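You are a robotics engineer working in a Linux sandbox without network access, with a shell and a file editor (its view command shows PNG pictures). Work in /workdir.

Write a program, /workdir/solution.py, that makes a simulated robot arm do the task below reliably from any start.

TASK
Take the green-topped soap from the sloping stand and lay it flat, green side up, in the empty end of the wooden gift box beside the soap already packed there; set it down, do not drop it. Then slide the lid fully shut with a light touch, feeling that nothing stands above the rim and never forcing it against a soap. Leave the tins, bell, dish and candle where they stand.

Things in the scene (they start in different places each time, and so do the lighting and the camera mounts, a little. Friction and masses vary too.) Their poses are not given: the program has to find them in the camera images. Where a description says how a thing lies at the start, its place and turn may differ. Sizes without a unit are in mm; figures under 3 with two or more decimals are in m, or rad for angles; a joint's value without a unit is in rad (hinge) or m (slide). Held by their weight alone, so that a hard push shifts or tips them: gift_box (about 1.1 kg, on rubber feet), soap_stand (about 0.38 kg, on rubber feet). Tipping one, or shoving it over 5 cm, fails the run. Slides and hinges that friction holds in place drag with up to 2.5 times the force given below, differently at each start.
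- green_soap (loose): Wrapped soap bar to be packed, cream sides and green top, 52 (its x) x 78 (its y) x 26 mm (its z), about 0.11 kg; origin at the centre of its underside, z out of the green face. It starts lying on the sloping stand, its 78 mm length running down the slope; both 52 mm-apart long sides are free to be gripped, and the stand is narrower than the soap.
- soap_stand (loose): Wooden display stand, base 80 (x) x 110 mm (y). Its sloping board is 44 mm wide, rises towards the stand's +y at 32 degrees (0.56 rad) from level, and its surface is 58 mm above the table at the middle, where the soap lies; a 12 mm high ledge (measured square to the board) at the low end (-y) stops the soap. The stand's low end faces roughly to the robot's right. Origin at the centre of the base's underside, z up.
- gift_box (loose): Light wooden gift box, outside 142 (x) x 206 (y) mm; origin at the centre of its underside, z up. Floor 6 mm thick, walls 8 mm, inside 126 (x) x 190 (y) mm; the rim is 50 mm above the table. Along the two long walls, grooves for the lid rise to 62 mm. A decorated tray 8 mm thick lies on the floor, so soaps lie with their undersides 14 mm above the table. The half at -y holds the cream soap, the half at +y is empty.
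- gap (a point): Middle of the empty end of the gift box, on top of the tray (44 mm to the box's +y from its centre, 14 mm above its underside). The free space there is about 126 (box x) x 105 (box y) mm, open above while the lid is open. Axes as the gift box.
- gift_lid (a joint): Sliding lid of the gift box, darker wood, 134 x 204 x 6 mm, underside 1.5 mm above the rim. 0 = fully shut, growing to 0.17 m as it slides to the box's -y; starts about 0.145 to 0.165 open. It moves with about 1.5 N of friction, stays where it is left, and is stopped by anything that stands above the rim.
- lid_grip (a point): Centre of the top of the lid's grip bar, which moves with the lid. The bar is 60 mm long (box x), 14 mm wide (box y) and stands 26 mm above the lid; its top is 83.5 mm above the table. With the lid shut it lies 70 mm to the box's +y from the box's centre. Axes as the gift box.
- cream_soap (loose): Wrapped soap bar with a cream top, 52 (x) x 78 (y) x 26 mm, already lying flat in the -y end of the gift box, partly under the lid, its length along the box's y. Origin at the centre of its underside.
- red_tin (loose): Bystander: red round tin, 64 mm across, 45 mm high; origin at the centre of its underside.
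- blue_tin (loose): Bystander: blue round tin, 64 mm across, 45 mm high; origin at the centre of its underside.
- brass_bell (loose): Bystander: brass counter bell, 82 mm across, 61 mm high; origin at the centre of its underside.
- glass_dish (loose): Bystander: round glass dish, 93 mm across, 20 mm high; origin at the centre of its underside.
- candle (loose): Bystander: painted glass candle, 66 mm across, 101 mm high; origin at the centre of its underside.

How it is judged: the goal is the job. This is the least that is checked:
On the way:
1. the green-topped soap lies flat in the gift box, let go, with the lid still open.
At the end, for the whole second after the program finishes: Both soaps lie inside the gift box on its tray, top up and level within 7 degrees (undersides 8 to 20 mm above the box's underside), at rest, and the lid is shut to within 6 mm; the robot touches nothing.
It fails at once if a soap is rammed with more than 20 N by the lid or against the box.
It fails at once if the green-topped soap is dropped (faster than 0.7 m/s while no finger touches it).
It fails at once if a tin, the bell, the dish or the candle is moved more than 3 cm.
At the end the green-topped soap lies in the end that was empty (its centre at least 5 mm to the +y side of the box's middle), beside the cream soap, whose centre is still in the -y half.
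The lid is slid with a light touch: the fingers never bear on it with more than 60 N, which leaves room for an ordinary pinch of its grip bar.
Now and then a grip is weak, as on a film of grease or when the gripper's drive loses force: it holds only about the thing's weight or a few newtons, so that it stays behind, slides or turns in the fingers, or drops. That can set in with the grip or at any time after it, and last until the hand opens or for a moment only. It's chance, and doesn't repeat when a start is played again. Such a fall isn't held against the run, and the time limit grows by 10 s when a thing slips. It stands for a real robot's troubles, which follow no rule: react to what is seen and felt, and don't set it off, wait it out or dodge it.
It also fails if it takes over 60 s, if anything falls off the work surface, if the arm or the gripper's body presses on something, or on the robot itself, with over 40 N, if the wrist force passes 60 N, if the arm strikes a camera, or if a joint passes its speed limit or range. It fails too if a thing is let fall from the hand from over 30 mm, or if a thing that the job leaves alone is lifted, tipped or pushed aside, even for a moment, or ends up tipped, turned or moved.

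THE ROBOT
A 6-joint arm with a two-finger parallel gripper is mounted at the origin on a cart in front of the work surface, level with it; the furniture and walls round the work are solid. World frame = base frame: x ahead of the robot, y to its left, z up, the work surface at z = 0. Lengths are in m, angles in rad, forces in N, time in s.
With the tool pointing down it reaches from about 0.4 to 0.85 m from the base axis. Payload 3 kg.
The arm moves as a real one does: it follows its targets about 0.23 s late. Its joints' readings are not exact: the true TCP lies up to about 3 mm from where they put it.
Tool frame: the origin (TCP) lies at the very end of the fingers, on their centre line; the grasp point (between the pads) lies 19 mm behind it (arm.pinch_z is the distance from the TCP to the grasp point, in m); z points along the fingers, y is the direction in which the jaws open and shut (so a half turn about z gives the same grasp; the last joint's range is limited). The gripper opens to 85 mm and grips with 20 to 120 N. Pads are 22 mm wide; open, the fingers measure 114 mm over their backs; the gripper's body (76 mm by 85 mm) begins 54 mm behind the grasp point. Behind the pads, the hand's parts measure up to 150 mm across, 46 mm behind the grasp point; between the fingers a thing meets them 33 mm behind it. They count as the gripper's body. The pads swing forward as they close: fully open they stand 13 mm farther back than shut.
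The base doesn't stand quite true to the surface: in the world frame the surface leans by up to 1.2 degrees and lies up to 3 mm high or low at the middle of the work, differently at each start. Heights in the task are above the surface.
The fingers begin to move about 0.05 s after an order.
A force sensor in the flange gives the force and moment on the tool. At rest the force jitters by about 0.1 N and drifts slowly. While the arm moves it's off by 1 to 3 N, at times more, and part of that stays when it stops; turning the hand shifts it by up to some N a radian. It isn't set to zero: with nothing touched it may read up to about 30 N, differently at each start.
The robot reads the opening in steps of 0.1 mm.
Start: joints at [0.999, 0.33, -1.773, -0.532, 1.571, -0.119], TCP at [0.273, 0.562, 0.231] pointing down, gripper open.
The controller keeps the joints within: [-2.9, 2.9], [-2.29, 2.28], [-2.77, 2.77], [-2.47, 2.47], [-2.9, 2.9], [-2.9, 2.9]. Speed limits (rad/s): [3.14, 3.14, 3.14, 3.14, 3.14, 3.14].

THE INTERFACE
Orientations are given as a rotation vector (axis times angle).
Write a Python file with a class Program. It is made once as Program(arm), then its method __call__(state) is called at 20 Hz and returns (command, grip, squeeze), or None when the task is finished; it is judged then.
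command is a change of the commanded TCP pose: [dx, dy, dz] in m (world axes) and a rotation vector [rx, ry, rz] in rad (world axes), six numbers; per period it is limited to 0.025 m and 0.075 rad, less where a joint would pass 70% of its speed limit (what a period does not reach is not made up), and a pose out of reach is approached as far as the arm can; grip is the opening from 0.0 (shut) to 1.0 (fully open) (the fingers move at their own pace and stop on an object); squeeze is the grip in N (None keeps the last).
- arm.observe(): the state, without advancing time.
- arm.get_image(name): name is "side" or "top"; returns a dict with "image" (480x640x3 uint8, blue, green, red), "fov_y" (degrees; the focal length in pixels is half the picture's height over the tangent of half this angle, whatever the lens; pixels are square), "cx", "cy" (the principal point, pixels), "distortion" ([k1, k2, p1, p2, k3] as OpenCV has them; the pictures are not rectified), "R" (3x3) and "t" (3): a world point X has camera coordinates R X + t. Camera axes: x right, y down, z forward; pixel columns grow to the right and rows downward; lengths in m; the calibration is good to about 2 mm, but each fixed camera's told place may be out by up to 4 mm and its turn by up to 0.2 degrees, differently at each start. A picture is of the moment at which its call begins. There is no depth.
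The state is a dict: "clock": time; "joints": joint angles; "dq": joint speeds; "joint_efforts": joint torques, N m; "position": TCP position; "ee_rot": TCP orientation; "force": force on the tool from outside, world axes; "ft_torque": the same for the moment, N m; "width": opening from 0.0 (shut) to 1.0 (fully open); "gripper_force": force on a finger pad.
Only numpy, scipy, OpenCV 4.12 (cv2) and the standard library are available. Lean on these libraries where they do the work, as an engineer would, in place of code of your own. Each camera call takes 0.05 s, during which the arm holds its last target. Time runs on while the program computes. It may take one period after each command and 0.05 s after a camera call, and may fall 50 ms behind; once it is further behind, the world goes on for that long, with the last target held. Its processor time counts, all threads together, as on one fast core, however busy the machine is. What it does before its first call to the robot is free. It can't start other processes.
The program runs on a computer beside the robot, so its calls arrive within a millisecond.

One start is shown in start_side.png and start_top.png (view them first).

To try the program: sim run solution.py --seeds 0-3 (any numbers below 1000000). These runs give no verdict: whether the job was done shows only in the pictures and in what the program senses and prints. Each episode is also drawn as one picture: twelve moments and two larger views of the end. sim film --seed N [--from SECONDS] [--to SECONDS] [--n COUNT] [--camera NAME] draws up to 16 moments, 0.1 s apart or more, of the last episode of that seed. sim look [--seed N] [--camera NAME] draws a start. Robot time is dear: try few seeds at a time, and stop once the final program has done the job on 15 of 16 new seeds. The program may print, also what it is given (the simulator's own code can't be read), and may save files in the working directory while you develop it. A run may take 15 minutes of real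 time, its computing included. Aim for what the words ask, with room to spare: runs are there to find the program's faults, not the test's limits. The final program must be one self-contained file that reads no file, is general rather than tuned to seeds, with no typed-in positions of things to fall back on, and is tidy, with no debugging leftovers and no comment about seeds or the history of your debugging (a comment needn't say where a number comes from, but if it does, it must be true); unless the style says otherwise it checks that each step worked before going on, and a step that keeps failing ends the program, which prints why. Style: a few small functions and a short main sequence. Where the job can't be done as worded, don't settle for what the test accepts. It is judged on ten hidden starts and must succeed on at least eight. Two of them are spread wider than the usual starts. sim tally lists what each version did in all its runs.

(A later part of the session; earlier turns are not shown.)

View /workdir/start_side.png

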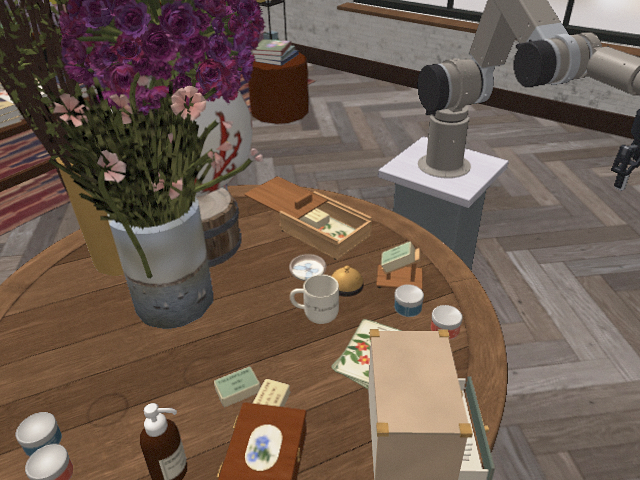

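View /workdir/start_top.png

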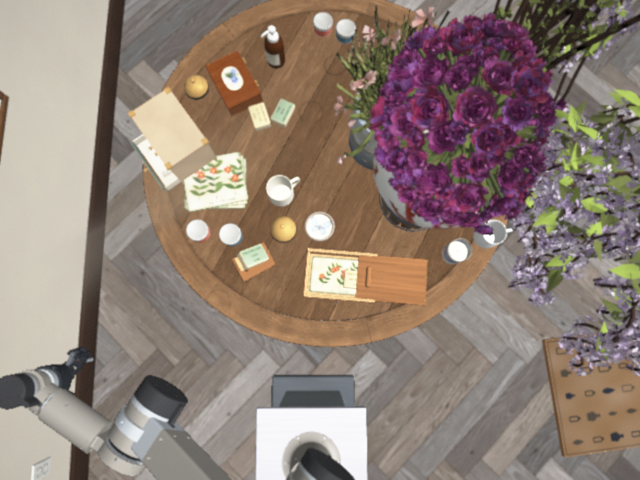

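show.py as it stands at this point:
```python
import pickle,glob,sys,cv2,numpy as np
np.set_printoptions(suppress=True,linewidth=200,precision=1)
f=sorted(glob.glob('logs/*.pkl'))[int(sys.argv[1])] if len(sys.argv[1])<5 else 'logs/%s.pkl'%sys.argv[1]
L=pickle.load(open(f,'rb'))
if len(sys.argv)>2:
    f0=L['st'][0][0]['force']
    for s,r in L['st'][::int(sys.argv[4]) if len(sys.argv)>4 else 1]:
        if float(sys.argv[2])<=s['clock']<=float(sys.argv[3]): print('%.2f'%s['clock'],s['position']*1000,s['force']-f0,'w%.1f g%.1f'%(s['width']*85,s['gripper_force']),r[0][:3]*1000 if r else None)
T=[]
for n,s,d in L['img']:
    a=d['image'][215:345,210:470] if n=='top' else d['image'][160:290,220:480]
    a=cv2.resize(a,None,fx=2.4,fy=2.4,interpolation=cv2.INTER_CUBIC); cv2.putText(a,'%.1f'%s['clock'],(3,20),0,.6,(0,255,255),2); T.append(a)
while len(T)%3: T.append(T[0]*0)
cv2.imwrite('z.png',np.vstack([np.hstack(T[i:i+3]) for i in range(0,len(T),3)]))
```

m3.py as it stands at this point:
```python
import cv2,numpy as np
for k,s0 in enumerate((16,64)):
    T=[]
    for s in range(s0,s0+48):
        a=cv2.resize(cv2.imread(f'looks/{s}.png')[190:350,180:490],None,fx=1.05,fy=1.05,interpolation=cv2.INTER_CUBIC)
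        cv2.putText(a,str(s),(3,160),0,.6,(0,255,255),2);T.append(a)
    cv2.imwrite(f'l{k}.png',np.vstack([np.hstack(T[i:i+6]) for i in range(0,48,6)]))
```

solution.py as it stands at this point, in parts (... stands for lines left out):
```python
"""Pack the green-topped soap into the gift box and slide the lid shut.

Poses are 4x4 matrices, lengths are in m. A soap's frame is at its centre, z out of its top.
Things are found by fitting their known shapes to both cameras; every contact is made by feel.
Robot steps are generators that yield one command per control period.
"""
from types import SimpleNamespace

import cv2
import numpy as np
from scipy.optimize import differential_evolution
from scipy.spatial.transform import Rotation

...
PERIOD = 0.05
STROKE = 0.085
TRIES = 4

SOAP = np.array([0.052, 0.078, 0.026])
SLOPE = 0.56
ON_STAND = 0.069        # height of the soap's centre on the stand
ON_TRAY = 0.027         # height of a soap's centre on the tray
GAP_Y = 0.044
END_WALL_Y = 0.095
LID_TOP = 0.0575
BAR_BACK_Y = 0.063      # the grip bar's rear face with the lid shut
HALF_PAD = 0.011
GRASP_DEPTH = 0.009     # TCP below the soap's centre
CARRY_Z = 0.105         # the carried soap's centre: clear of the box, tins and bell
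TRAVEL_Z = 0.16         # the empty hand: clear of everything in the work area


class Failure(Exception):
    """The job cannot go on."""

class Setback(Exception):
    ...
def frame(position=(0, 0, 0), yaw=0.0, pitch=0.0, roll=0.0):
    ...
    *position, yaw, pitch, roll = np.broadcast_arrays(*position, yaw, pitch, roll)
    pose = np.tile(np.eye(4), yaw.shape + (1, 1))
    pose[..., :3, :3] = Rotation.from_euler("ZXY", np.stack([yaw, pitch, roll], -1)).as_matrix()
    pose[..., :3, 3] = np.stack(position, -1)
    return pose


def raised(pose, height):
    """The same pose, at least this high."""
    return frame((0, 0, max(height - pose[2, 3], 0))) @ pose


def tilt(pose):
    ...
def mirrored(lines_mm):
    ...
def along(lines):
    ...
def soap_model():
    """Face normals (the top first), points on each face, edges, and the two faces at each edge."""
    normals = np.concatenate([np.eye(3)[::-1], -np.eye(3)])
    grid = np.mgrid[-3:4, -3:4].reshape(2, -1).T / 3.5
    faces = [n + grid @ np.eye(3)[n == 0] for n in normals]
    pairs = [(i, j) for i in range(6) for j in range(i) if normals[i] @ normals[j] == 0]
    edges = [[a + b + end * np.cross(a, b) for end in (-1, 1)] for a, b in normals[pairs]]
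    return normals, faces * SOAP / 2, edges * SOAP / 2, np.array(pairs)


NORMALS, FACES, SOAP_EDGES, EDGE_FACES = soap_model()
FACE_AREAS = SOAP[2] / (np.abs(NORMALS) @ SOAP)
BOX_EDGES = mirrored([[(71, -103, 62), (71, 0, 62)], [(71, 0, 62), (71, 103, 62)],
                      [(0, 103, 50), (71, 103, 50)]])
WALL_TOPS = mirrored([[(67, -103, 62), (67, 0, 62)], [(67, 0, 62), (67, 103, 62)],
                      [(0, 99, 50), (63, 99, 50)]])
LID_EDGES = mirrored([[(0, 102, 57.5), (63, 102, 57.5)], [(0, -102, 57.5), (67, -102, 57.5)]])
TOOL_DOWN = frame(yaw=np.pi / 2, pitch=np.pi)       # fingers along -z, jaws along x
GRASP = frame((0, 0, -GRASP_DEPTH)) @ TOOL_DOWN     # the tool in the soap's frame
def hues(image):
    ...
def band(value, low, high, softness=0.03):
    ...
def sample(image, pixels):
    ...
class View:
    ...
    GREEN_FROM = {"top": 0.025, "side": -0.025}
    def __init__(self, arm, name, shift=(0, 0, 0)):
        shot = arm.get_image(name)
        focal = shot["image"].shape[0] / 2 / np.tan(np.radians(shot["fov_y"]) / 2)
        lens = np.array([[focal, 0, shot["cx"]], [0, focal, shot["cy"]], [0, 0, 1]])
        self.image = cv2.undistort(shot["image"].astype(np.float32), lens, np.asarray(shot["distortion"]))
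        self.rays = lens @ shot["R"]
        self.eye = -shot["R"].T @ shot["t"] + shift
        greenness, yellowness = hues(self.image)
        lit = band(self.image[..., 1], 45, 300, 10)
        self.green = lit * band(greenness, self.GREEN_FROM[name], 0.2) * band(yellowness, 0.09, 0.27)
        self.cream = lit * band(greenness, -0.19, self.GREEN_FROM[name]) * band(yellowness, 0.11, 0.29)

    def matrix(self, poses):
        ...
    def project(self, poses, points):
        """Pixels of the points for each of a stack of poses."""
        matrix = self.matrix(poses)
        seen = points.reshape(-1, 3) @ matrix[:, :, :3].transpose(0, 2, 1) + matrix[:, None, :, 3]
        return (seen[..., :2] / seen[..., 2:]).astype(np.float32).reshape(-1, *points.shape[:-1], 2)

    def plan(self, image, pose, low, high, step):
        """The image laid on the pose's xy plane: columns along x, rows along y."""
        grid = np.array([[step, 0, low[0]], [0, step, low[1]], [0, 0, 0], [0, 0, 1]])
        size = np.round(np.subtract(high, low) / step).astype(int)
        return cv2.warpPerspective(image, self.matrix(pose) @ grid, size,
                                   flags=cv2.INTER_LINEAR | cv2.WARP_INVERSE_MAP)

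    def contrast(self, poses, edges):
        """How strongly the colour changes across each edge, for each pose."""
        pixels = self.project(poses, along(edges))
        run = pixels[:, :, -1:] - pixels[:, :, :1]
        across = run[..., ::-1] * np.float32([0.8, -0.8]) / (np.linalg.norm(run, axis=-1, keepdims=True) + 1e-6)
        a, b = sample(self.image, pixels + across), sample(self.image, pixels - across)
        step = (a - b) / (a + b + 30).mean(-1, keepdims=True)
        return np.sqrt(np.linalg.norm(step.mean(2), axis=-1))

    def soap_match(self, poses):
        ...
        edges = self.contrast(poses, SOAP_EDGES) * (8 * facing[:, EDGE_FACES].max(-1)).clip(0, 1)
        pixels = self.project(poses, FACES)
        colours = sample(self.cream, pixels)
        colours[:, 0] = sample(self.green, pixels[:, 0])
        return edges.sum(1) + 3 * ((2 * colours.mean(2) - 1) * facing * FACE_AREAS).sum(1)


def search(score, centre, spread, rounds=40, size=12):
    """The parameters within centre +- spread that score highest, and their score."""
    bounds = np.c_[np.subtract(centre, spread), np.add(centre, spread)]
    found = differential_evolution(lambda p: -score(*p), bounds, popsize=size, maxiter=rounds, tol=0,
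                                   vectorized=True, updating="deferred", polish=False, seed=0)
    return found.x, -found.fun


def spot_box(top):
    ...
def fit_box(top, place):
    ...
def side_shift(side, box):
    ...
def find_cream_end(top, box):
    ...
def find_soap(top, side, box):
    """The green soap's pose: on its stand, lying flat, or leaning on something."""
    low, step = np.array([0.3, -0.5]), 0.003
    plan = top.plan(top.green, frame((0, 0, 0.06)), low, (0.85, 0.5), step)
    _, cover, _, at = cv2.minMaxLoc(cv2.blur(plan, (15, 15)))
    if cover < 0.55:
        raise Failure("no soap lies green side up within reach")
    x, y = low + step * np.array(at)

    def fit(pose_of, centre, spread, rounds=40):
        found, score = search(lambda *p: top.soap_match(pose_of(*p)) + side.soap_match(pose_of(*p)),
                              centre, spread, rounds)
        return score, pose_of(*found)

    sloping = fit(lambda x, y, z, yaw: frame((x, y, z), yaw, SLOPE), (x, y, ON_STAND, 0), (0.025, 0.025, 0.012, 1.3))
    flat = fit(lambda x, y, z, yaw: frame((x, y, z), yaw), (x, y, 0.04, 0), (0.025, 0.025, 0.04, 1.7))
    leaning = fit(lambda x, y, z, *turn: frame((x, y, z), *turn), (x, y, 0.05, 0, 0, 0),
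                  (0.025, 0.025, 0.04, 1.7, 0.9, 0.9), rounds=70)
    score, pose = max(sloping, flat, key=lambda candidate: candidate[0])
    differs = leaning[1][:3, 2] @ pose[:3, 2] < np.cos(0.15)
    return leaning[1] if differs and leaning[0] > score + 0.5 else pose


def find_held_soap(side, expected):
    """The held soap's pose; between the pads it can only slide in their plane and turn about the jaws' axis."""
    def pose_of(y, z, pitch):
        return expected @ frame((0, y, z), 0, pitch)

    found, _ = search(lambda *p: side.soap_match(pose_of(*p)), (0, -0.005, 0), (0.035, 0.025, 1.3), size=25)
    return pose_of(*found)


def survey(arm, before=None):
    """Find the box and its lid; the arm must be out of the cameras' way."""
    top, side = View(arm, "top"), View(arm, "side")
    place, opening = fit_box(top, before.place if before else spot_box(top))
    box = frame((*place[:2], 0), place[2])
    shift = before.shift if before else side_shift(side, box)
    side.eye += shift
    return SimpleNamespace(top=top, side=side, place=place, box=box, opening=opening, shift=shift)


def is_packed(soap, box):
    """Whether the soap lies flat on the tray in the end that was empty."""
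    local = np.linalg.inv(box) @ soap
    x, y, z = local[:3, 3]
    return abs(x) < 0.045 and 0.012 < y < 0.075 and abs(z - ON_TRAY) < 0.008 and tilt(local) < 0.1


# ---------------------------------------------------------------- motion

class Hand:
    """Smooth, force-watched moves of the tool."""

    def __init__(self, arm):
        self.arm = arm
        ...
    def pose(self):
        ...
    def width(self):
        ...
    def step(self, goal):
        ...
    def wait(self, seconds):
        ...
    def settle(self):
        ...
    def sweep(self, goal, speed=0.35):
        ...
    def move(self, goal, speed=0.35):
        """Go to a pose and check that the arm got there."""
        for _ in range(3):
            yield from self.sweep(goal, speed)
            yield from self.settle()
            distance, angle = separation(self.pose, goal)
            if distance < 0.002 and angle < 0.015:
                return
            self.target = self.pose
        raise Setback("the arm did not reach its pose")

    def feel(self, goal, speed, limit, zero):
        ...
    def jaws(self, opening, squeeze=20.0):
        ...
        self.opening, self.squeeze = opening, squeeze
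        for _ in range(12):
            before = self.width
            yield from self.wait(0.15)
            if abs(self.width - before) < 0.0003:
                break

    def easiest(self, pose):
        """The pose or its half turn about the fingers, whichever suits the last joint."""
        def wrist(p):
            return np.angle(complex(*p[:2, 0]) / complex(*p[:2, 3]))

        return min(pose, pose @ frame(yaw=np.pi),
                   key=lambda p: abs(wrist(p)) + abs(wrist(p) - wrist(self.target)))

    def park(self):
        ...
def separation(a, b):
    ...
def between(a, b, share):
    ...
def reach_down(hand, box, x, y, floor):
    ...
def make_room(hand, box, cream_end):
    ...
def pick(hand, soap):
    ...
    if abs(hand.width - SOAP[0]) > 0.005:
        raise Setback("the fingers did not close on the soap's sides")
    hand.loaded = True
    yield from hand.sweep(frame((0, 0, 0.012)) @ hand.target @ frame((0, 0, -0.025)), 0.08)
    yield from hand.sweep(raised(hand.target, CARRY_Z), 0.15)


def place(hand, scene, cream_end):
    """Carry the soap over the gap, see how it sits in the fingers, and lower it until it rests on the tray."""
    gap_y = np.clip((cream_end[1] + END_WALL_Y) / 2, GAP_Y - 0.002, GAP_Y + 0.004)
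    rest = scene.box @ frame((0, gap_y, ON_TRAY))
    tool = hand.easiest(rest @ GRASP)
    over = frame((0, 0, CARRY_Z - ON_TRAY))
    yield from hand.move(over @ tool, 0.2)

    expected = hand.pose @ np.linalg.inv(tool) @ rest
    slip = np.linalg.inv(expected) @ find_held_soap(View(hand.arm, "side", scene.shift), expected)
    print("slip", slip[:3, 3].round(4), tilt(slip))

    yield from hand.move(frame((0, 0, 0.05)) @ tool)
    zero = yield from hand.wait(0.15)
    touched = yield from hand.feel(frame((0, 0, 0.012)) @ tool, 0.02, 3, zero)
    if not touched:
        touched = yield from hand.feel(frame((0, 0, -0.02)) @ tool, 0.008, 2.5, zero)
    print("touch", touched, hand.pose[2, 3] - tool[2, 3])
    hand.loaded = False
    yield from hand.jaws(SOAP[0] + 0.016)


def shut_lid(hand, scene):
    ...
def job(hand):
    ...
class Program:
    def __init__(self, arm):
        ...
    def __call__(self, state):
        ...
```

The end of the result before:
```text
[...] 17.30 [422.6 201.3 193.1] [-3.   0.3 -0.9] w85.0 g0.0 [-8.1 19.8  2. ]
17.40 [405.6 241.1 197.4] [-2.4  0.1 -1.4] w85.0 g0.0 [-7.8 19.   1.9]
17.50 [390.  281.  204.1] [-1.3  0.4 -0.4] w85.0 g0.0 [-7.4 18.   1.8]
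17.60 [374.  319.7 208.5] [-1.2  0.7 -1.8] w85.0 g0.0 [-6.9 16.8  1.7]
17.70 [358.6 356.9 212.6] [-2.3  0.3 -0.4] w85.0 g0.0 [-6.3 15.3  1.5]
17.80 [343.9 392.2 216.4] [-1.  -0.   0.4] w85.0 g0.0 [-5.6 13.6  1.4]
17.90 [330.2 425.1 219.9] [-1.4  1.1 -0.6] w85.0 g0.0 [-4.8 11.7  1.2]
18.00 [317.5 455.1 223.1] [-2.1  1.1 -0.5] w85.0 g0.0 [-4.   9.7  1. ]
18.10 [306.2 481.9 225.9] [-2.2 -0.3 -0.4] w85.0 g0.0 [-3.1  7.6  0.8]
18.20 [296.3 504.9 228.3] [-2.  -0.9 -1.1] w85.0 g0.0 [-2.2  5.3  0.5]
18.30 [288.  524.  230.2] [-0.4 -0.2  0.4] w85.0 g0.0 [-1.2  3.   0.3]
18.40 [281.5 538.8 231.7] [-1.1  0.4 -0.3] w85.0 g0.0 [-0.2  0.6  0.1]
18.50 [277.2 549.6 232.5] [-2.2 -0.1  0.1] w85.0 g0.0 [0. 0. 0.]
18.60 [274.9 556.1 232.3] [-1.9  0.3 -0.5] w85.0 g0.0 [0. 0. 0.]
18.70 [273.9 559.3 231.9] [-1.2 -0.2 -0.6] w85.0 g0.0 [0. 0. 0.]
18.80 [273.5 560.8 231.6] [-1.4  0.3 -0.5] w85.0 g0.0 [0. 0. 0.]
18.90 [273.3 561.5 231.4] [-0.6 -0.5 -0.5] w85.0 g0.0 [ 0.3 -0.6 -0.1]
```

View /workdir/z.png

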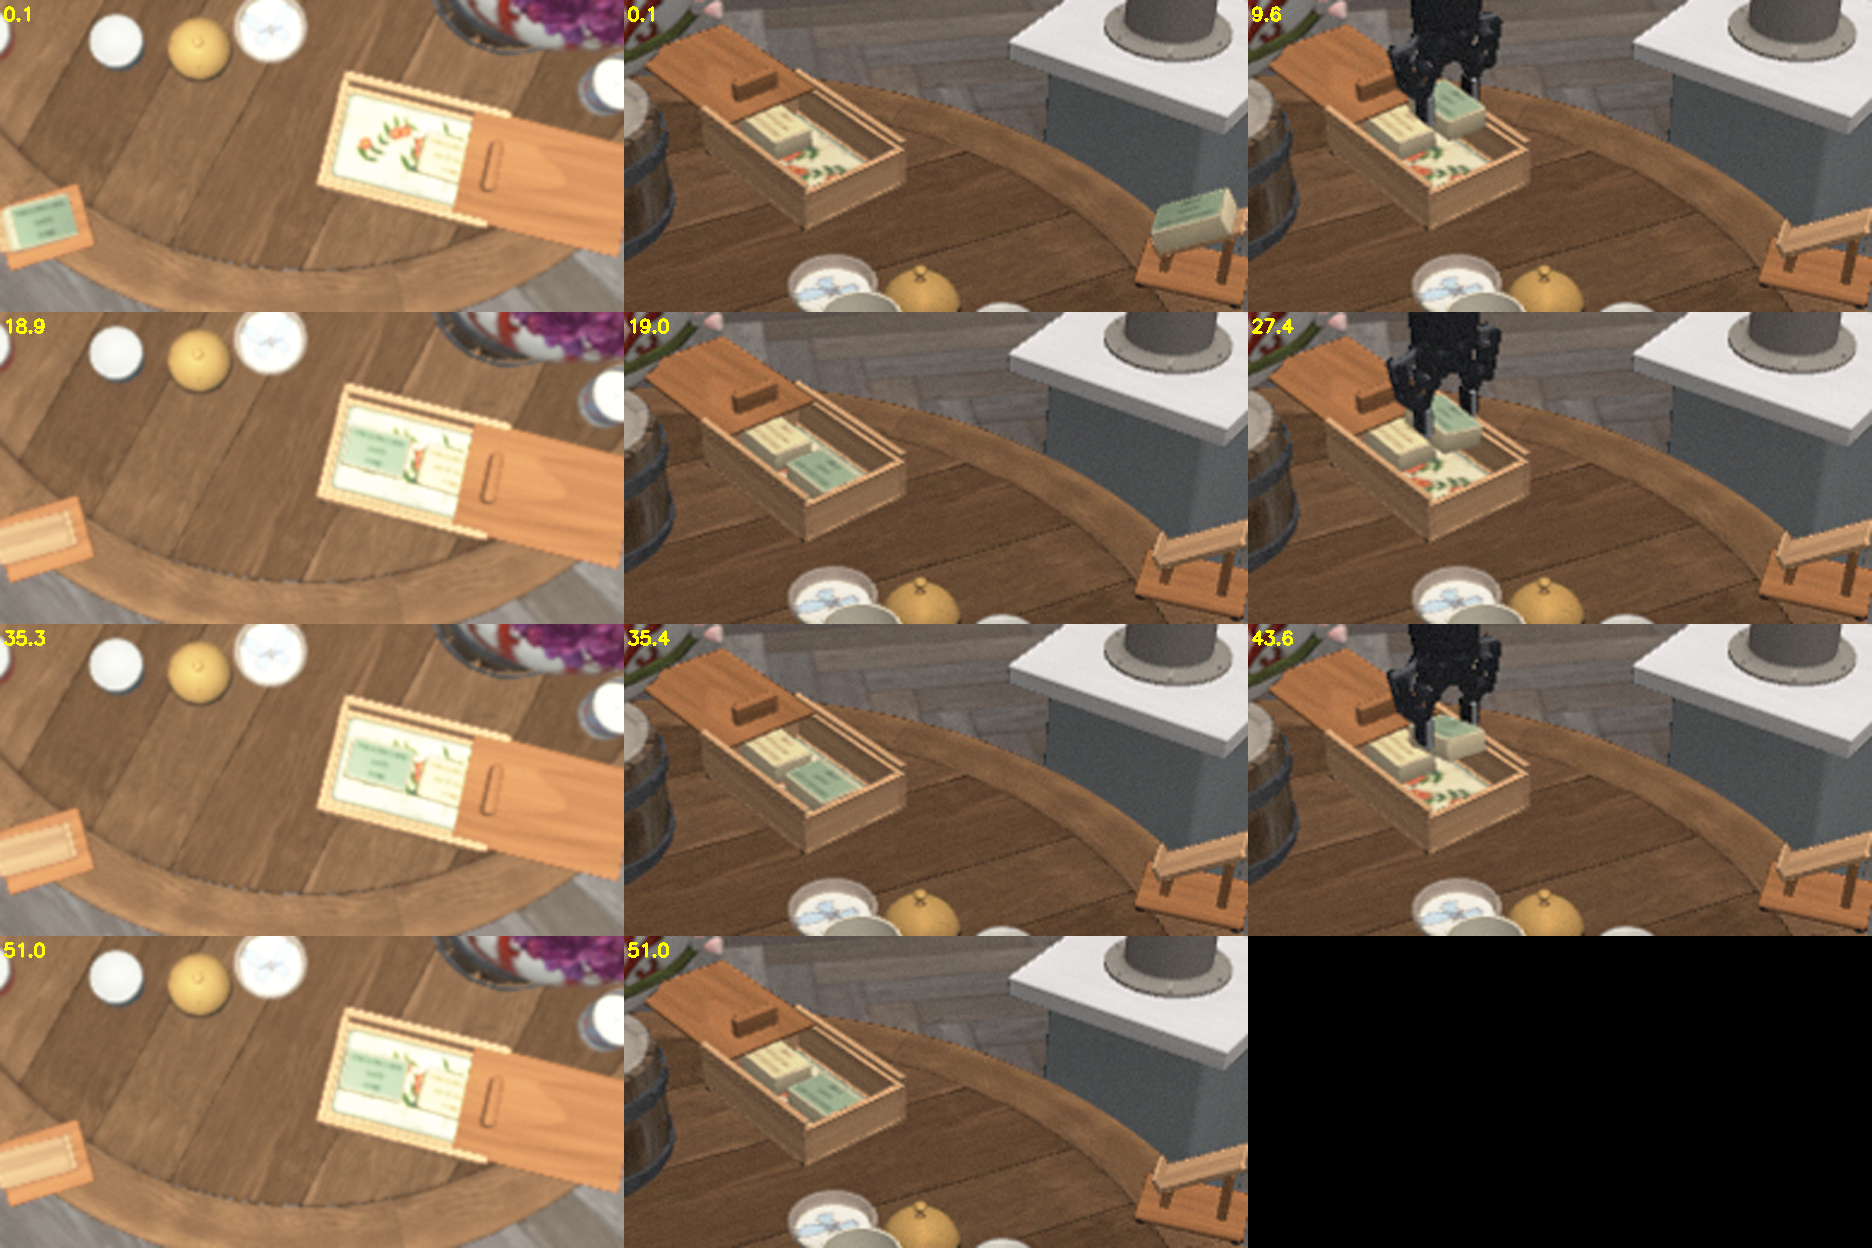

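```bash
cd /workdir; python3 - <<'E'
s=open('solution.py').read()
a=s.index('    def contrast(self'); b=s.index('def search(')
s=s[:a]+'''    def contrast(self, poses, edges, visible=1.0):
        """How strongly the colour changes across each edge, for each pose."""
        pixels = self.project(poses, along(edges))
        run = pixels[:, :, -1:] - pixels[:, :, :1]
        across = run[..., ::-1] * np.float32([0.8, -0.8]) / (np.linalg.norm(run, axis=-1, keepdims=True) + 1e-6)
        a, b = sample(self.image, pixels + across), sample(self.image, pixels - across)
        step = (a - b) / (a + b + 30).mean(-1, keepdims=True) * np.expand_dims(visible, -1)
        return np.sqrt(np.linalg.norm(step.mean(2), axis=-1))

    def past_walls(self, box, poses, points):
        """Which points the box's walls do not hide, for each pose."""
        to_box = np.linalg.inv(box)
        eye = (to_box @ np.r_[self.eye, 1])[:3]
        start = transform((to_box @ poses)[:, :3], points)
        at_rim = start + (eye - start) * ((RIM - start[..., 2:]) / eye[2]).clip(0)
        inside = [(np.abs(p[..., 0]) < INSIDE[0]) & (np.abs(p[..., 1]) < INSIDE[1]) for p in (start, at_rim)]
        return inside[0] == inside[1]

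    def soap_match(self, poses, box):
        """How well the green soap's edges and colours fit the picture, for each pose."""
        eye = np.einsum("pji,pj->pi", poses[:, :3, :3], self.eye - poses[:, :3, 3])
        facing = (eye @ NORMALS.T / np.linalg.norm(eye, axis=1, keepdims=True)).clip(0)
        edges = self.contrast(poses, SOAP_EDGES, self.past_walls(box, poses, along(SOAP_EDGES)))
        edges *= (8 * facing[:, EDGE_FACES].max(-1)).clip(0, 1)
        pixels = self.project(poses, FACES)
        colours = sample(self.cream, pixels)
        colours[:, 0] = sample(self.green, pixels[:, 0])
        colours = (2 * colours - 1) * self.past_walls(box, poses, FACES)
        return edges.sum(1) + (colours.mean(2) * facing * FACE_WEIGHTS).sum(1)


'''+s[b:]
s=s.replace('''        matrix = self.matrix(poses)
        seen = points.reshape(-1, 3) @ matrix[:, :, :3].transpose(0, 2, 1) + matrix[:, None, :, 3]
        return (seen[..., :2] / seen[..., 2:]).astype(np.float32).reshape(-1, *points.shape[:-1], 2)
''','''        seen = transform(self.matrix(poses), points)
        return (seen[..., :2] / seen[..., 2:]).astype(np.float32)
''')
s=s.replace('''def raised(''','''def transform(matrices, points):
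    """The points under each of a stack of 3x4 matrices."""
    moved = points.reshape(-1, 3) @ matrices[:, :, :3].transpose(0, 2, 1) + matrices[:, None, :, 3]
    return moved.reshape(-1, *points.shape)


def raised(''',1)
s=s.replace("FACE_AREAS = SOAP[2] / (np.abs(NORMALS) @ SOAP)","FACE_WEIGHTS = np.array([6, 3, 3, 3, 3, 3]) * SOAP[2] / (np.abs(NORMALS) @ SOAP)    # by area; green counts double")
s=s.replace("END_WALL_Y = 0.095","INSIDE = (0.063, 0.095)  # half the box's inner width and length\nRIM = 0.056").replace("END_WALL_Y","INSIDE[1]")
s=s.replace("top.soap_match(pose_of(*p)) + side.soap_match(pose_of(*p))","sum(view.soap_match(pose_of(*p), box) for view in (top, side))")
s=s.replace("def find_held_soap(side, expected)","def find_held_soap(side, box, expected)").replace("side.soap_match(pose_of(*p))","side.soap_match(pose_of(*p), box)")
s=s.replace('scene.shift), expected)','scene.shift), scene.box, expected)')
s=s.replace("    score, pose = max(sloping","    print([round(c[0],2) for c in (sloping,flat,leaning)],[(np.linalg.inv(box)@c[1])[:3,3].round(3) for c in (flat,leaning)],tilt(leaning[1]).round(2))\n    score, pose = max(sloping")
open('solution.py','w').write(s)
E
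cat > t6.py <<'E'
import pickle,glob,time,sys
from solution import *
np.set_printoptions(suppress=True,linewidth=200)
class A:
    def get_image(s,n): return s.d[n]
a=A()
for f in sorted(glob.glob('logs/*.pkl'))[int(sys.argv[1]):]:
  I=pickle.load(open(f,'rb'))['img']; sc=None; print(f)
  for i,(n,s,d) in enumerate(I):
    if n=='top':
        a.d={'top':d,'side':I[i+1][2]}; t=time.time(); sc=survey(a,sc)
        try: p=find_soap(sc.top,sc.side,sc.box); print('  ',round(s['clock'],1),is_packed(p,sc.box),tilt(p).round(2),sc.place.round(4),sc.opening.round(4),round(time.time()-t,2))
        except Failure as e: print(e,sc.place.round(4),sc.opening)
E
python3 t6.py 0; python3 show.py -1 29.5 32 | tail -40
```

```text
logs/1799215493492926161.pkl
[np.float64(14.79), np.float64(9.02), np.float64(15.01)] [array([-0.197,  0.408,  0.073]), array([-0.198,  0.408,  0.073])] 0.6
   0.1 False 0.56 [ 0.5508 -0.1846 -0.249 ] 0.1635 1.72
[np.float64(6.38), np.float64(10.71), np.float64(12.56)] [array([0.002, 0.046, 0.025]), array([0.   , 0.047, 0.032])] 0.21
   18.9 False 0.21 [ 0.5509 -0.1846 -0.2513] 0.1635 1.31
[np.float64(5.8), np.float64(11.29), np.float64(12.2)] [array([0.001, 0.041, 0.026]), array([-0.001,  0.041,  0.03 ])] 0.24
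   35.3 False 0.24 [ 0.5508 -0.1847 -0.2508] 0.1635 1.25
[np.float64(6.68), np.float64(11.02), np.float64(12.42)] [array([0.   , 0.048, 0.026]), array([0.   , 0.049, 0.032])] 0.21
   51.0 False 0.21 [ 0.5508 -0.1847 -0.2508] 0.1635 1.27
30.01 [ 561.9 -141.9   40.3] [-0.8  0.5 -0.9] w51.2 g51.4 [ 0.  0. -1.]
30.06 [ 561.8 -141.8   39.3] [-1.1 -0.1 -0.6] w51.2 g51.4 [ 0.  0. -1.]
30.11 [ 561.8 -141.8   38.2] [-1.5 -0.1 -0.6] w51.2 g51.4 [ 0.  0. -1.]
30.16 [ 561.7 -141.8   37.2] [-0.9  0.7 -0.5] w51.2 g51.4 [ 0.  0. -1.]
30.21 [ 561.7 -141.8   36.2] [-1.5  0.2 -0.7] w51.2 g51.4 [ 0.  0. -1.]
30.26 [ 561.6 -141.8   35.1] [-1.3  0.9 -0.6] w51.2 g51.4 [ 0.  0. -1.]
30.31 [ 561.5 -141.7   34.1] [-0.7  0.3 -0.6] w51.2 g51.4 [ 0.  0. -0.]
30.36 [ 561.5 -141.7   33. ] [-0.9  0.1 -1.5] w51.2 g51.4 [0. 0. 0.]
30.41 [ 561.4 -141.7   32. ] [-0.7  0.1 -1. ] w51.2 g51.4 [0. 0. 0.]
30.46 [ 561.3 -141.6   31.2] [-0.8 -0.  -0.7] w51.2 g51.4 [0. 0. 0.]
30.51 [ 561.3 -141.6   30.6] [-1.1  0.3 -1. ] w51.2 g51.4 [0. 0. 0.]
30.56 [ 561.3 -141.6   30.2] [-1.4 -0.1 -0.6] w51.2 g51.4 [0. 0. 0.]
30.61 [ 561.2 -141.6   30. ] [-0.9  0.  -0.1] w51.2 g51.5 [ 0.   0.  -0.4]
30.66 [ 561.3 -141.6   29.8] [-1.1 -0.2  0.7] w51.2 g51.5 [ 0.   0.  -0.4]
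30.71 [ 561.3 -141.6   29.7] [-1.4  0.1  1.1] w51.2 g51.5 [ 0.   0.  -0.4]
30.76 [ 561.3 -141.6   29.6] [-1.7 -0.   2.3] w51.2 g51.6 [-0.4  0.8  0.8]
30.81 [ 561.3 -141.7   29.4] [-1.8 -0.3  3.5] w51.2 g51.6 [0. 0. 0.]
30.86 [ 561.3 -141.7   29.3] [-1.  -0.8  4.1] w51.2 g51.7 [0. 0. 0.]
30.91 [ 561.3 -141.6   29.2] [-1.5  0.1  1.4] w57.0 g0.0 [0. 0. 0.]
30.96 [ 561.3 -141.6   29.2] [-1.5  0.1  1.1] w64.2 g0.0 [0. 0. 0.]
31.01 [ 561.3 -141.6   29.2] [-1.2  0.1  0.9] w67.9 g0.0 [0. 0. 0.]
31.06 [ 561.3 -141.6   29.2] [-1.4  0.1  1.1] w68.0 g0.0 [0. 0. 0.]
31.11 [ 561.3 -141.6   29.2] [-1.2 -0.   1.1] w68.0 g0.0 [0. 0. 0.]
31.16 [ 560.9 -141.5   28.8] [-1.1  0.5  0.8] w68.0 g0.0 [0. 0. 0.]
31.21 [ 560.5 -141.3   28.4] [-1.1  0.3  0.1] w68.0 g0.0 [0. 0. 0.]
31.26 [ 560.3 -141.2   28.2] [-0.7  0.4 -0.3] w68.0 g0.0 [0.  0.  1.1]
31.31 [ 560.5 -141.3   28.3] [-0.2  0.5 -0.4] w68.0 g0.0 [0.  0.  3.3]
31.36 [ 560.8 -141.4   28.4] [-0.8  0.2  0.3] w68.0 g0.0 [0.  0.  5.4]
31.41 [ 560.7 -141.1   28.2] [-0.7  0.5  0.5] w68.0 g0.0 [0.  0.  7.3]
31.46 [ 560.3 -140.7   28.3] [-2.1  0.6 -0.5] w68.0 g0.0 [0.  0.  8.9]
31.51 [ 560.4 -140.6   30.4] [-2.   1.  -0.6] w68.0 g0.0 [ 0.   0.  10.2]
31.56 [ 560.7 -140.7   34.4] [-1.7  0.3 -1.1] w68.0 g0.0 [ 0.   0.  11.2]
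31.61 [ 561.  -140.8   40. ] [-1.5  0.2 -0.7] w68.0 g0.0 [ 0.   0.  11.8]
31.66 [ 561.1 -140.8   46.7] [-0.6  0.7 -1.3] w68.0 g0.0 [ 0.  0. 12.]
31.71 [ 561.  -140.8   54.4] [-2.2  0.8 -1.1] w68.0 g0.0 [ 0.   0.  11.8]
31.76 [ 561.3 -140.9   63.6] [-1.8  1.5 -1.1] w68.0 g0.0 [ 0.   0.  11.2]
31.81 [ 561.6 -141.    73.7] [-1.4  0.5 -0.5] w68.0 g0.0 [ 0.   0.  10.2]
31.86 [ 561.8 -141.1   84.3] [-1.6  0.8 -0.8] w68.0 g0.0 [0.  0.  8.9]
31.91 [ 562.  -141.2   95.1] [-1.1  0.5 -1.3] w68.0 g0.0 [0.  0.  7.3]
31.96 [ 562.1 -141.2  105.9] [-1.8  1.  -1. ] w68.0 g0.0 [0.  0.  5.4]
```

```bash
cd /workdir; cat > t7.py <<'E'
import pickle,glob,time,sys
from solution import *
import solution as S
class A:
    def get_image(s,n): return s.d[n]
def draw(view, pose, img,half=24, f=6):
    c=view.project(pose[None],np.zeros((1,3)))[0,0].astype(int)
    im=cv2.resize(img[c[1]-half:c[1]+half,c[0]-half:c[0]+half].clip(0,255).astype(np.uint8),None,fx=f,fy=f,interpolation=cv2.INTER_CUBIC)
    for e in SOAP_EDGES[(EDGE_FACES==0).any(1)]:
        p=((view.project(pose[None],e)[0]-c+half+.5)*f-.5).round().astype(int)
        cv2.line(im,p[0],p[1],(255,0,255),1)
    return im
if __name__=='__main__':
  a=A();R=[]
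  I=pickle.load(open(sorted(glob.glob('logs/*.pkl'))[0],'rb'))['img']; sc=None
  for i,(n,s,d) in enumerate(I):
    if n=='top':
        a.d={'top':d,'side':I[i+1][2]}; sc=survey(a,sc)
        p=find_soap(sc.top,sc.side,sc.box)
        R.append(np.hstack([draw(v,p,im) for v in (sc.top,sc.side) for im in (v.image,np.dstack([v.green*0,v.green,v.cream])*255)]))
  cv2.imwrite('z.png',np.vstack(R))
E
python3 t7.py
```

View /workdir/z.png

```text
[np.float64(14.79), np.float64(9.02), np.float64(15.01)] [array([-0.197,  0.408,  0.073]), array([-0.198,  0.408,  0.073])] 0.6
[np.float64(6.38), np.float64(10.71), np.float64(12.56)] [array([0.002, 0.046, 0.025]), array([0.   , 0.047, 0.032])] 0.21
[np.float64(5.8), np.float64(11.29), np.float64(12.2)] [array([0.001, 0.041, 0.026]), array([-0.001,  0.041,  0.03 ])] 0.24
[np.float64(6.68), np.float64(11.02), np.float64(12.42)] [array([0.   , 0.048, 0.026]), array([0.   , 0.049, 0.032])] 0.21
```

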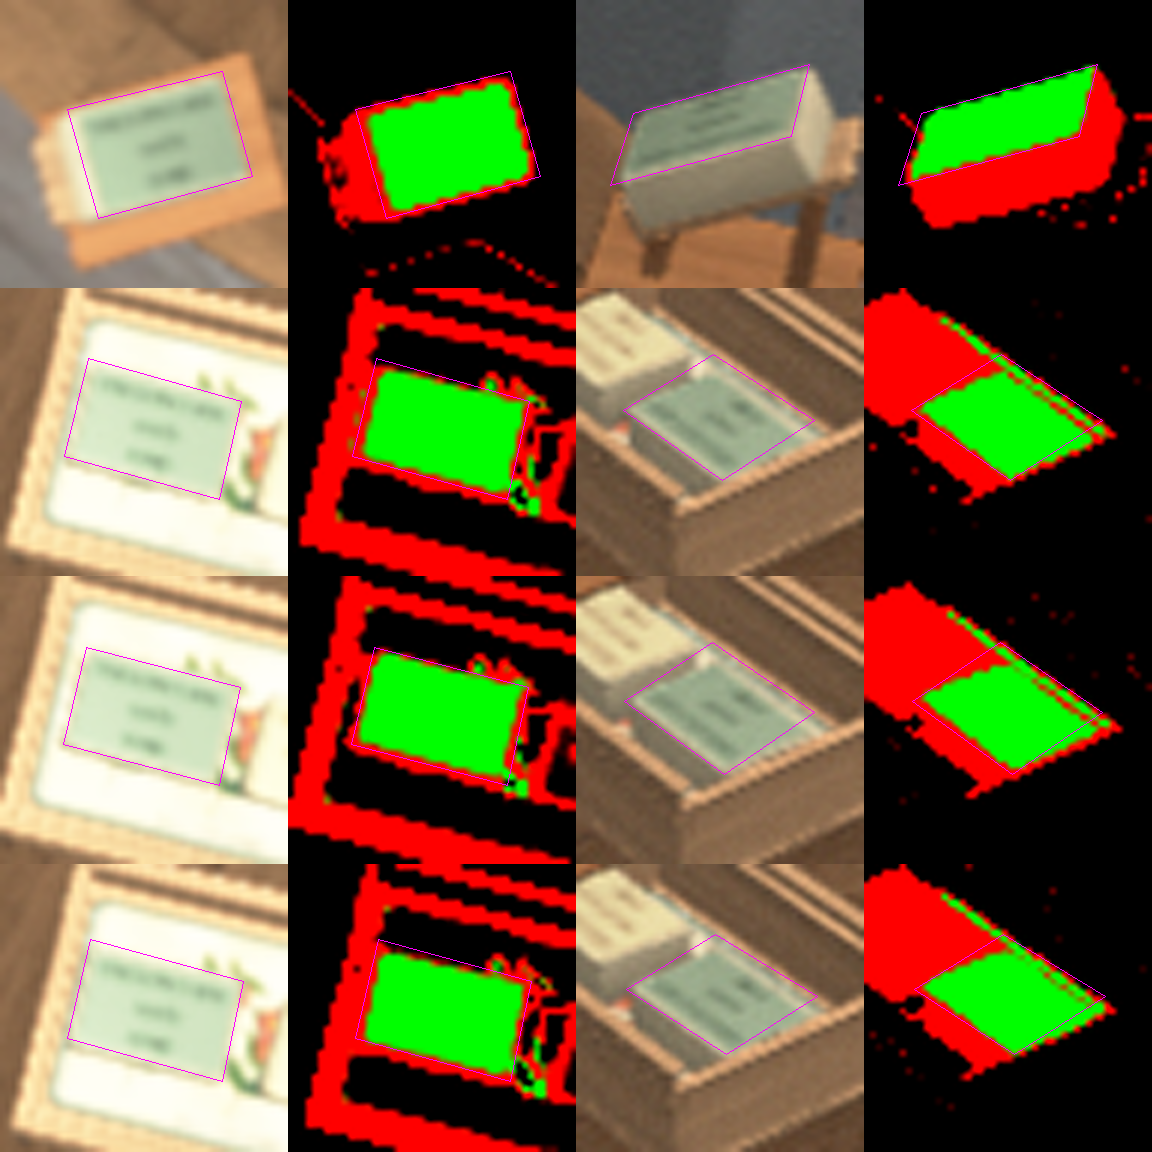

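```bash
cd /workdir; python3 - <<'E'
from solution import *
R=[]
for s in range(16,112):
    im=cv2.imread(f'looks/{s}.png').astype(np.float32); a,c=hues(im)
    m=cv2.blur(a,(11,11)); w=m[90:135,260:310]; y,x=np.unravel_index(w.argmax(),w.shape); y+=90;x+=260
    sl=np.s_[y-5:y+6,x-5:x+6]
    R.append((np.percentile(a[sl],20),np.percentile(c[sl],20),np.percentile(c[sl],80),np.median(im[sl][...,1]),s))
R=np.array(R); np.set_printoptions(suppress=True,precision=3)
print(R[R[:,0].argsort()[:8]]); print(R[R[:,1].argsort()[:5]]); print(R.max(0))
E
python3 - <<'E'
s=open('/workdir/solution.py').read()
s=s.replace("return normals, faces * SOAP / 2, edges * SOAP / 2, np.array(pairs)","half = SOAP / 2 - 0.001     # the edges are rounded\n    return normals, faces * half, edges * half, np.array(pairs)")
s=s.replace("        edges *= (8 *","        edges = edges.clip(0, 0.4) * (8 *")
s=s.replace("        self.cream =","        self.green = cv2.medianBlur(self.green, 3)\n        self.cream =")
open('/workdir/solution.py','w').write(s)
E
python3 t6.py 0
```

```text
[[  0.051   0.161   0.168 188.     41.   ]
 [  0.074   0.152   0.161 217.     85.   ]
 [  0.077   0.146   0.167 222.     75.   ]
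 [  0.077   0.177   0.183 196.     23.   ]
 [  0.079   0.167   0.177 214.     77.   ]
 [  0.079   0.167   0.175 213.     78.   ]
 [  0.082   0.143   0.159 219.     26.   ]
 [  0.082   0.136   0.153 221.     49.   ]]
[[  0.127   0.107   0.12  218.     99.   ]
 [  0.093   0.126   0.15  222.    106.   ]
 [  0.089   0.127   0.149 220.    105.   ]
 [  0.104   0.127   0.147 220.     39.   ]
 [  0.092   0.129   0.153 224.     84.   ]]
[  0.127   0.191   0.197 224.    111.   ]
logs/1799215493492926161.pkl
[np.float64(15.71), np.float64(10.11), np.float64(15.86)] [array([-0.198,  0.407,  0.073]), array([-0.198,  0.407,  0.073])] 0.59
   0.1 False 0.56 [ 0.5508 -0.1846 -0.249 ] 0.1635 1.64
[np.float64(6.49), np.float64(12.01), np.float64(13.17)] [array([0.003, 0.046, 0.03 ]), array([0.001, 0.047, 0.031])] 0.13
   18.9 True 0.0 [ 0.5509 -0.1846 -0.2513] 0.1635 1.27
[np.float64(6.57), np.float64(12.36), np.float64(13.32)] [array([0.002, 0.04 , 0.026]), array([0.001, 0.04 , 0.029])] 0.1
   35.3 True 0.0 [ 0.5508 -0.1847 -0.2508] 0.1635 1.28
[np.float64(6.94), np.float64(11.86), np.float64(13.2)] [array([0.001, 0.048, 0.027]), array([0.001, 0.05 , 0.031])] 0.15
   51.0 False 0.15 [ 0.5508 -0.1847 -0.2508] 0.1635 1.27
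```

```bash
cd /workdir; python3 - <<'E'
s=open('solution.py').read()
s=s.replace("np.cos(0.15)","np.cos(0.25)").replace("abs(z - ON_TRAY) < 0.008","abs(z - ON_TRAY) < 0.011")
s=s.replace('raise Setback("the arm did not reach its pose")','raise Failure("the arm cannot reach its pose")')
s=s.replace("CARRY_Z = 0.105 ","CARRY_Z = 0.10  ")
a=s.index('def find_held_soap'); b=s.index('def survey')
s=s[:a]+'''def find_slip(side, box, expected):
    """How far the held soap has slid (y, z) and turned between the pads from its expected pose."""
    return search(lambda y, z, pitch: side.soap_match(expected @ frame((0, y, z), 0, pitch), box),
                  (0, -0.005, 0), (0.035, 0.025, 1.3), size=25)[0]


'''+s[b:]
a=s.index('def place('); b=s.index('class Program')
s=s[:a]+'''def carry(hand, scene, cream_end):
    """Bring the soap over the gap; returns the tool pose that rests it on the tray, allowing for any slip."""
    gap_y = np.clip((cream_end[1] + INSIDE[1]) / 2, GAP_Y - 0.002, GAP_Y + 0.004)
    rest = scene.box @ frame((0, gap_y, ON_TRAY))
    tool = hand.easiest(rest @ GRASP)
    grip = np.linalg.inv(rest) @ tool
    yield from hand.move(frame((0, 0, CARRY_Z - ON_TRAY)) @ tool, 0.22)
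    y, z, pitch = find_slip(View(hand.arm, "side", scene.shift), scene.box, hand.pose @ np.linalg.inv(grip))
    print("slip", np.round([y, z, pitch], 4))
    if abs(y) < 0.009 and abs(pitch) < 0.15:    # no more than the camera's own error
        y = pitch = 0.0
    levelled = np.clip(pitch, -0.45, 0.45)      # any more and the hand would meet the box
    droop = SOAP[1] / 2 * abs(np.sin(pitch - levelled))
    return rest @ frame((0, 0, droop)) @ np.linalg.inv(frame((0, y, z), 0, levelled)) @ grip


def set_down(hand, box, tool):
    """Lower the soap until it rests on the tray, stepping aside if an end catches, and let go."""
    for _ in range(TRIES):
        yield from hand.move(frame((0, 0, 0.046)) @ tool, 0.1)
        zero = yield from hand.wait(0.15)
        free_moment = hand.state["ft_torque"]
        if not (yield from hand.feel(frame((0, 0, -0.025)) @ tool, 0.01, 3.5, zero)):
            raise Failure("the soap met no tray")
        print("touch", hand.pose[2, 3] - tool[2, 3], hand.state["ft_torque"] - free_moment)
        if hand.pose[2, 3] - tool[2, 3] < 0.017:
            yield from hand.release()
            return
        caught_end = np.sign((hand.state["ft_torque"] - free_moment) @ box[:3, 0])
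        yield from hand.sweep(frame((0, 0, 0.01)) @ hand.target)
        tool = frame(-0.007 * caught_end * box[:3, 1]) @ tool
    raise Failure("the soap keeps catching above the tray")


def push_lid(hand, scene):
    """Push the grip bar from behind with shut fingers, stopping at the first firm resistance."""
    run_up, last_bit = 0.013, 0.012
    ahead = scene.box[:3, 1]
    zero = yield from reach_down(hand, scene.box, 0, BAR_BACK_Y - scene.opening - HALF_PAD - run_up, LID_TOP)
    shut = frame(ahead * (run_up + scene.opening)) @ hand.target
    blocked = yield from hand.feel(frame(-ahead * last_bit) @ shut, 0.03, 7, zero)
    if not blocked:
        yield from hand.feel(frame(ahead * last_bit) @ shut, 0.01, 7, zero)
    print("lid", blocked, (hand.pose - shut)[:3, 3] @ ahead)
    yield from hand.sweep(frame(-ahead * 0.008) @ hand.target)


def pack_soap(hand, scene):
    cream_end = find_cream_end(scene.top, scene.box)
    if cream_end[1] > 0:
        yield from make_room(hand, scene.box, cream_end)
        return
    yield from pick(hand, scene.soap)
    tool = yield from carry(hand, scene, cream_end)
    yield from set_down(hand, scene.box, tool)


def job(hand):
    scene = survey(hand.arm)
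    scene = yield from repeat(hand, scene, pack_soap, is_packed, "the soap is not flat in the box")
    yield from repeat(hand, scene, push_lid, is_shut, "the lid does not shut with a light touch")
    print("Done: the soap is packed and the lid is shut.")


def repeat(hand, scene, step, succeeded, complaint):
    """Do a step and look at the result, until it has worked."""
    for _ in range(TRIES):
        try:
            yield from step(hand, scene)
        except Setback as setback:
            print("Setback:", setback, hand.state["clock"])
            yield from hand.release()
        yield from hand.park()
        scene = survey(hand.arm, scene)
        print("look", hand.state["clock"], scene.place.round(4), scene.opening)
        if succeeded(scene):
            return scene
    raise Failure(complaint)


'''+s[b:]
a=s.index('def survey'); b=s.index('# ---------------------------------------------------------------- motion')
s=s[:a]+'''class Scene:
    """What both cameras show while the arm is out of their way."""

    def __init__(self, arm, before=None):
        self.top, self.side = View(arm, "top"), View(arm, "side")
        self.place, self.opening = fit_box(self.top, before.place if before else spot_box(self.top))
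        self.box = frame((*self.place[:2], 0), self.place[2])
        self.shift = before.shift if before else side_shift(self.side, self.box)
        self.side.eye += self.shift

    @cached_property
    def soap(self):
        return find_soap(self.top, self.side, self.box)

    def is_packed(self):
        """Whether the green soap lies flat on the tray in the end that was empty."""
        local = np.linalg.inv(self.box) @ self.soap
        x, y, z = local[:3, 3]
        return abs(x) < 0.045 and 0.012 < y < 0.075 and abs(z - ON_TRAY) < 0.011 and tilt(local) < 0.1

    def is_shut(self):
        return self.opening < 0.0035


'''+s[b:]
s=s.replace("from types import SimpleNamespace","from functools import cached_property").replace("survey(","Scene(").replace("pack_soap, is_packed","pack_soap, Scene.is_packed").replace("push_lid, is_shut","push_lid, Scene.is_shut")
s=s.replace('''    def easiest(''','''    def release(self):
        """Open just enough to let go of a soap; fingers that are shut or already open stay as they are."""
        self.loaded = False
        if self.opening == 0 and self.width > 0.01:
            yield from self.jaws(min(self.width + 0.016, STROKE))

    def easiest(''')
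open('solution.py','w').write(s)
E
sed -i 's/sc=survey(/sc=Scene(/; s/is_packed(p,sc.box)/sc.is_packed()/; s/p=find_soap(sc.top,sc.side,sc.box)/p=sc.soap/' t6.py t7.py
cat solution.py tail.txt > dev.py; time sim run dev.py --seeds 1-2
```

```text
seed 1: stopped at 38.25 s: the arm or the gripper's body pressed on something with over 40 N (38.25 s, 1.62 s of it while the program computed)
  peaks (forces smoothed over 0.04 s; joint_speed as a share of its limit): {'wrist_N': 46.75, 'joint_speed': 0.68}
  printed:
    [np.float64(12.5), np.float64(6.59), np.float64(13.19)] [array([0.045, 0.223, 0.075]), array([0.045, 0.224, 0.066])] 0.59
    slip [0.0088 0.0042 0.0248]
    touch -0.0011844829656277242 [ 0.52109638  1.88326311 -0.12975553]
    look 19.15 [ 0.5087 -0.0761 -0.1732] 0.1635
    [np.float64(5.98), np.float64(11.62), np.float64(11.99)] [array([-0.003,  0.044,  0.028]), array([-0.   ,  0.047,  0.028])] 0.21
    lid False -0.007061665349432001
seed 2: stopped at 21.97 s: the arm or the gripper's body pressed on something with over 40 N (21.97 s, 1.1 s of it while the program computed)
  peaks (forces smoothed over 0.04 s; joint_speed as a share of its limit): {'wrist_N': 184.57, 'joint_speed': 0.69}
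  printed:
    [np.float64(15.65), np.float64(9.89), np.float64(15.93)] [array([-0.084,  0.411,  0.072]), array([-0.084,  0.41 ,  0.075])] 0.57
    slip [ 0.0032 -0.0024  0.0809]
    touch -0.001815036457062713 [ 0.29581234  0.70328493 -0.01142864]
seed 1 drawn, picture: /workdir/pics/film_23_1.png
seed 2 drawn, picture: /workdir/pics/film_23_2.png
2 run

real	1m46.129s
user	0m0.046s
sys	0m0.015s
```

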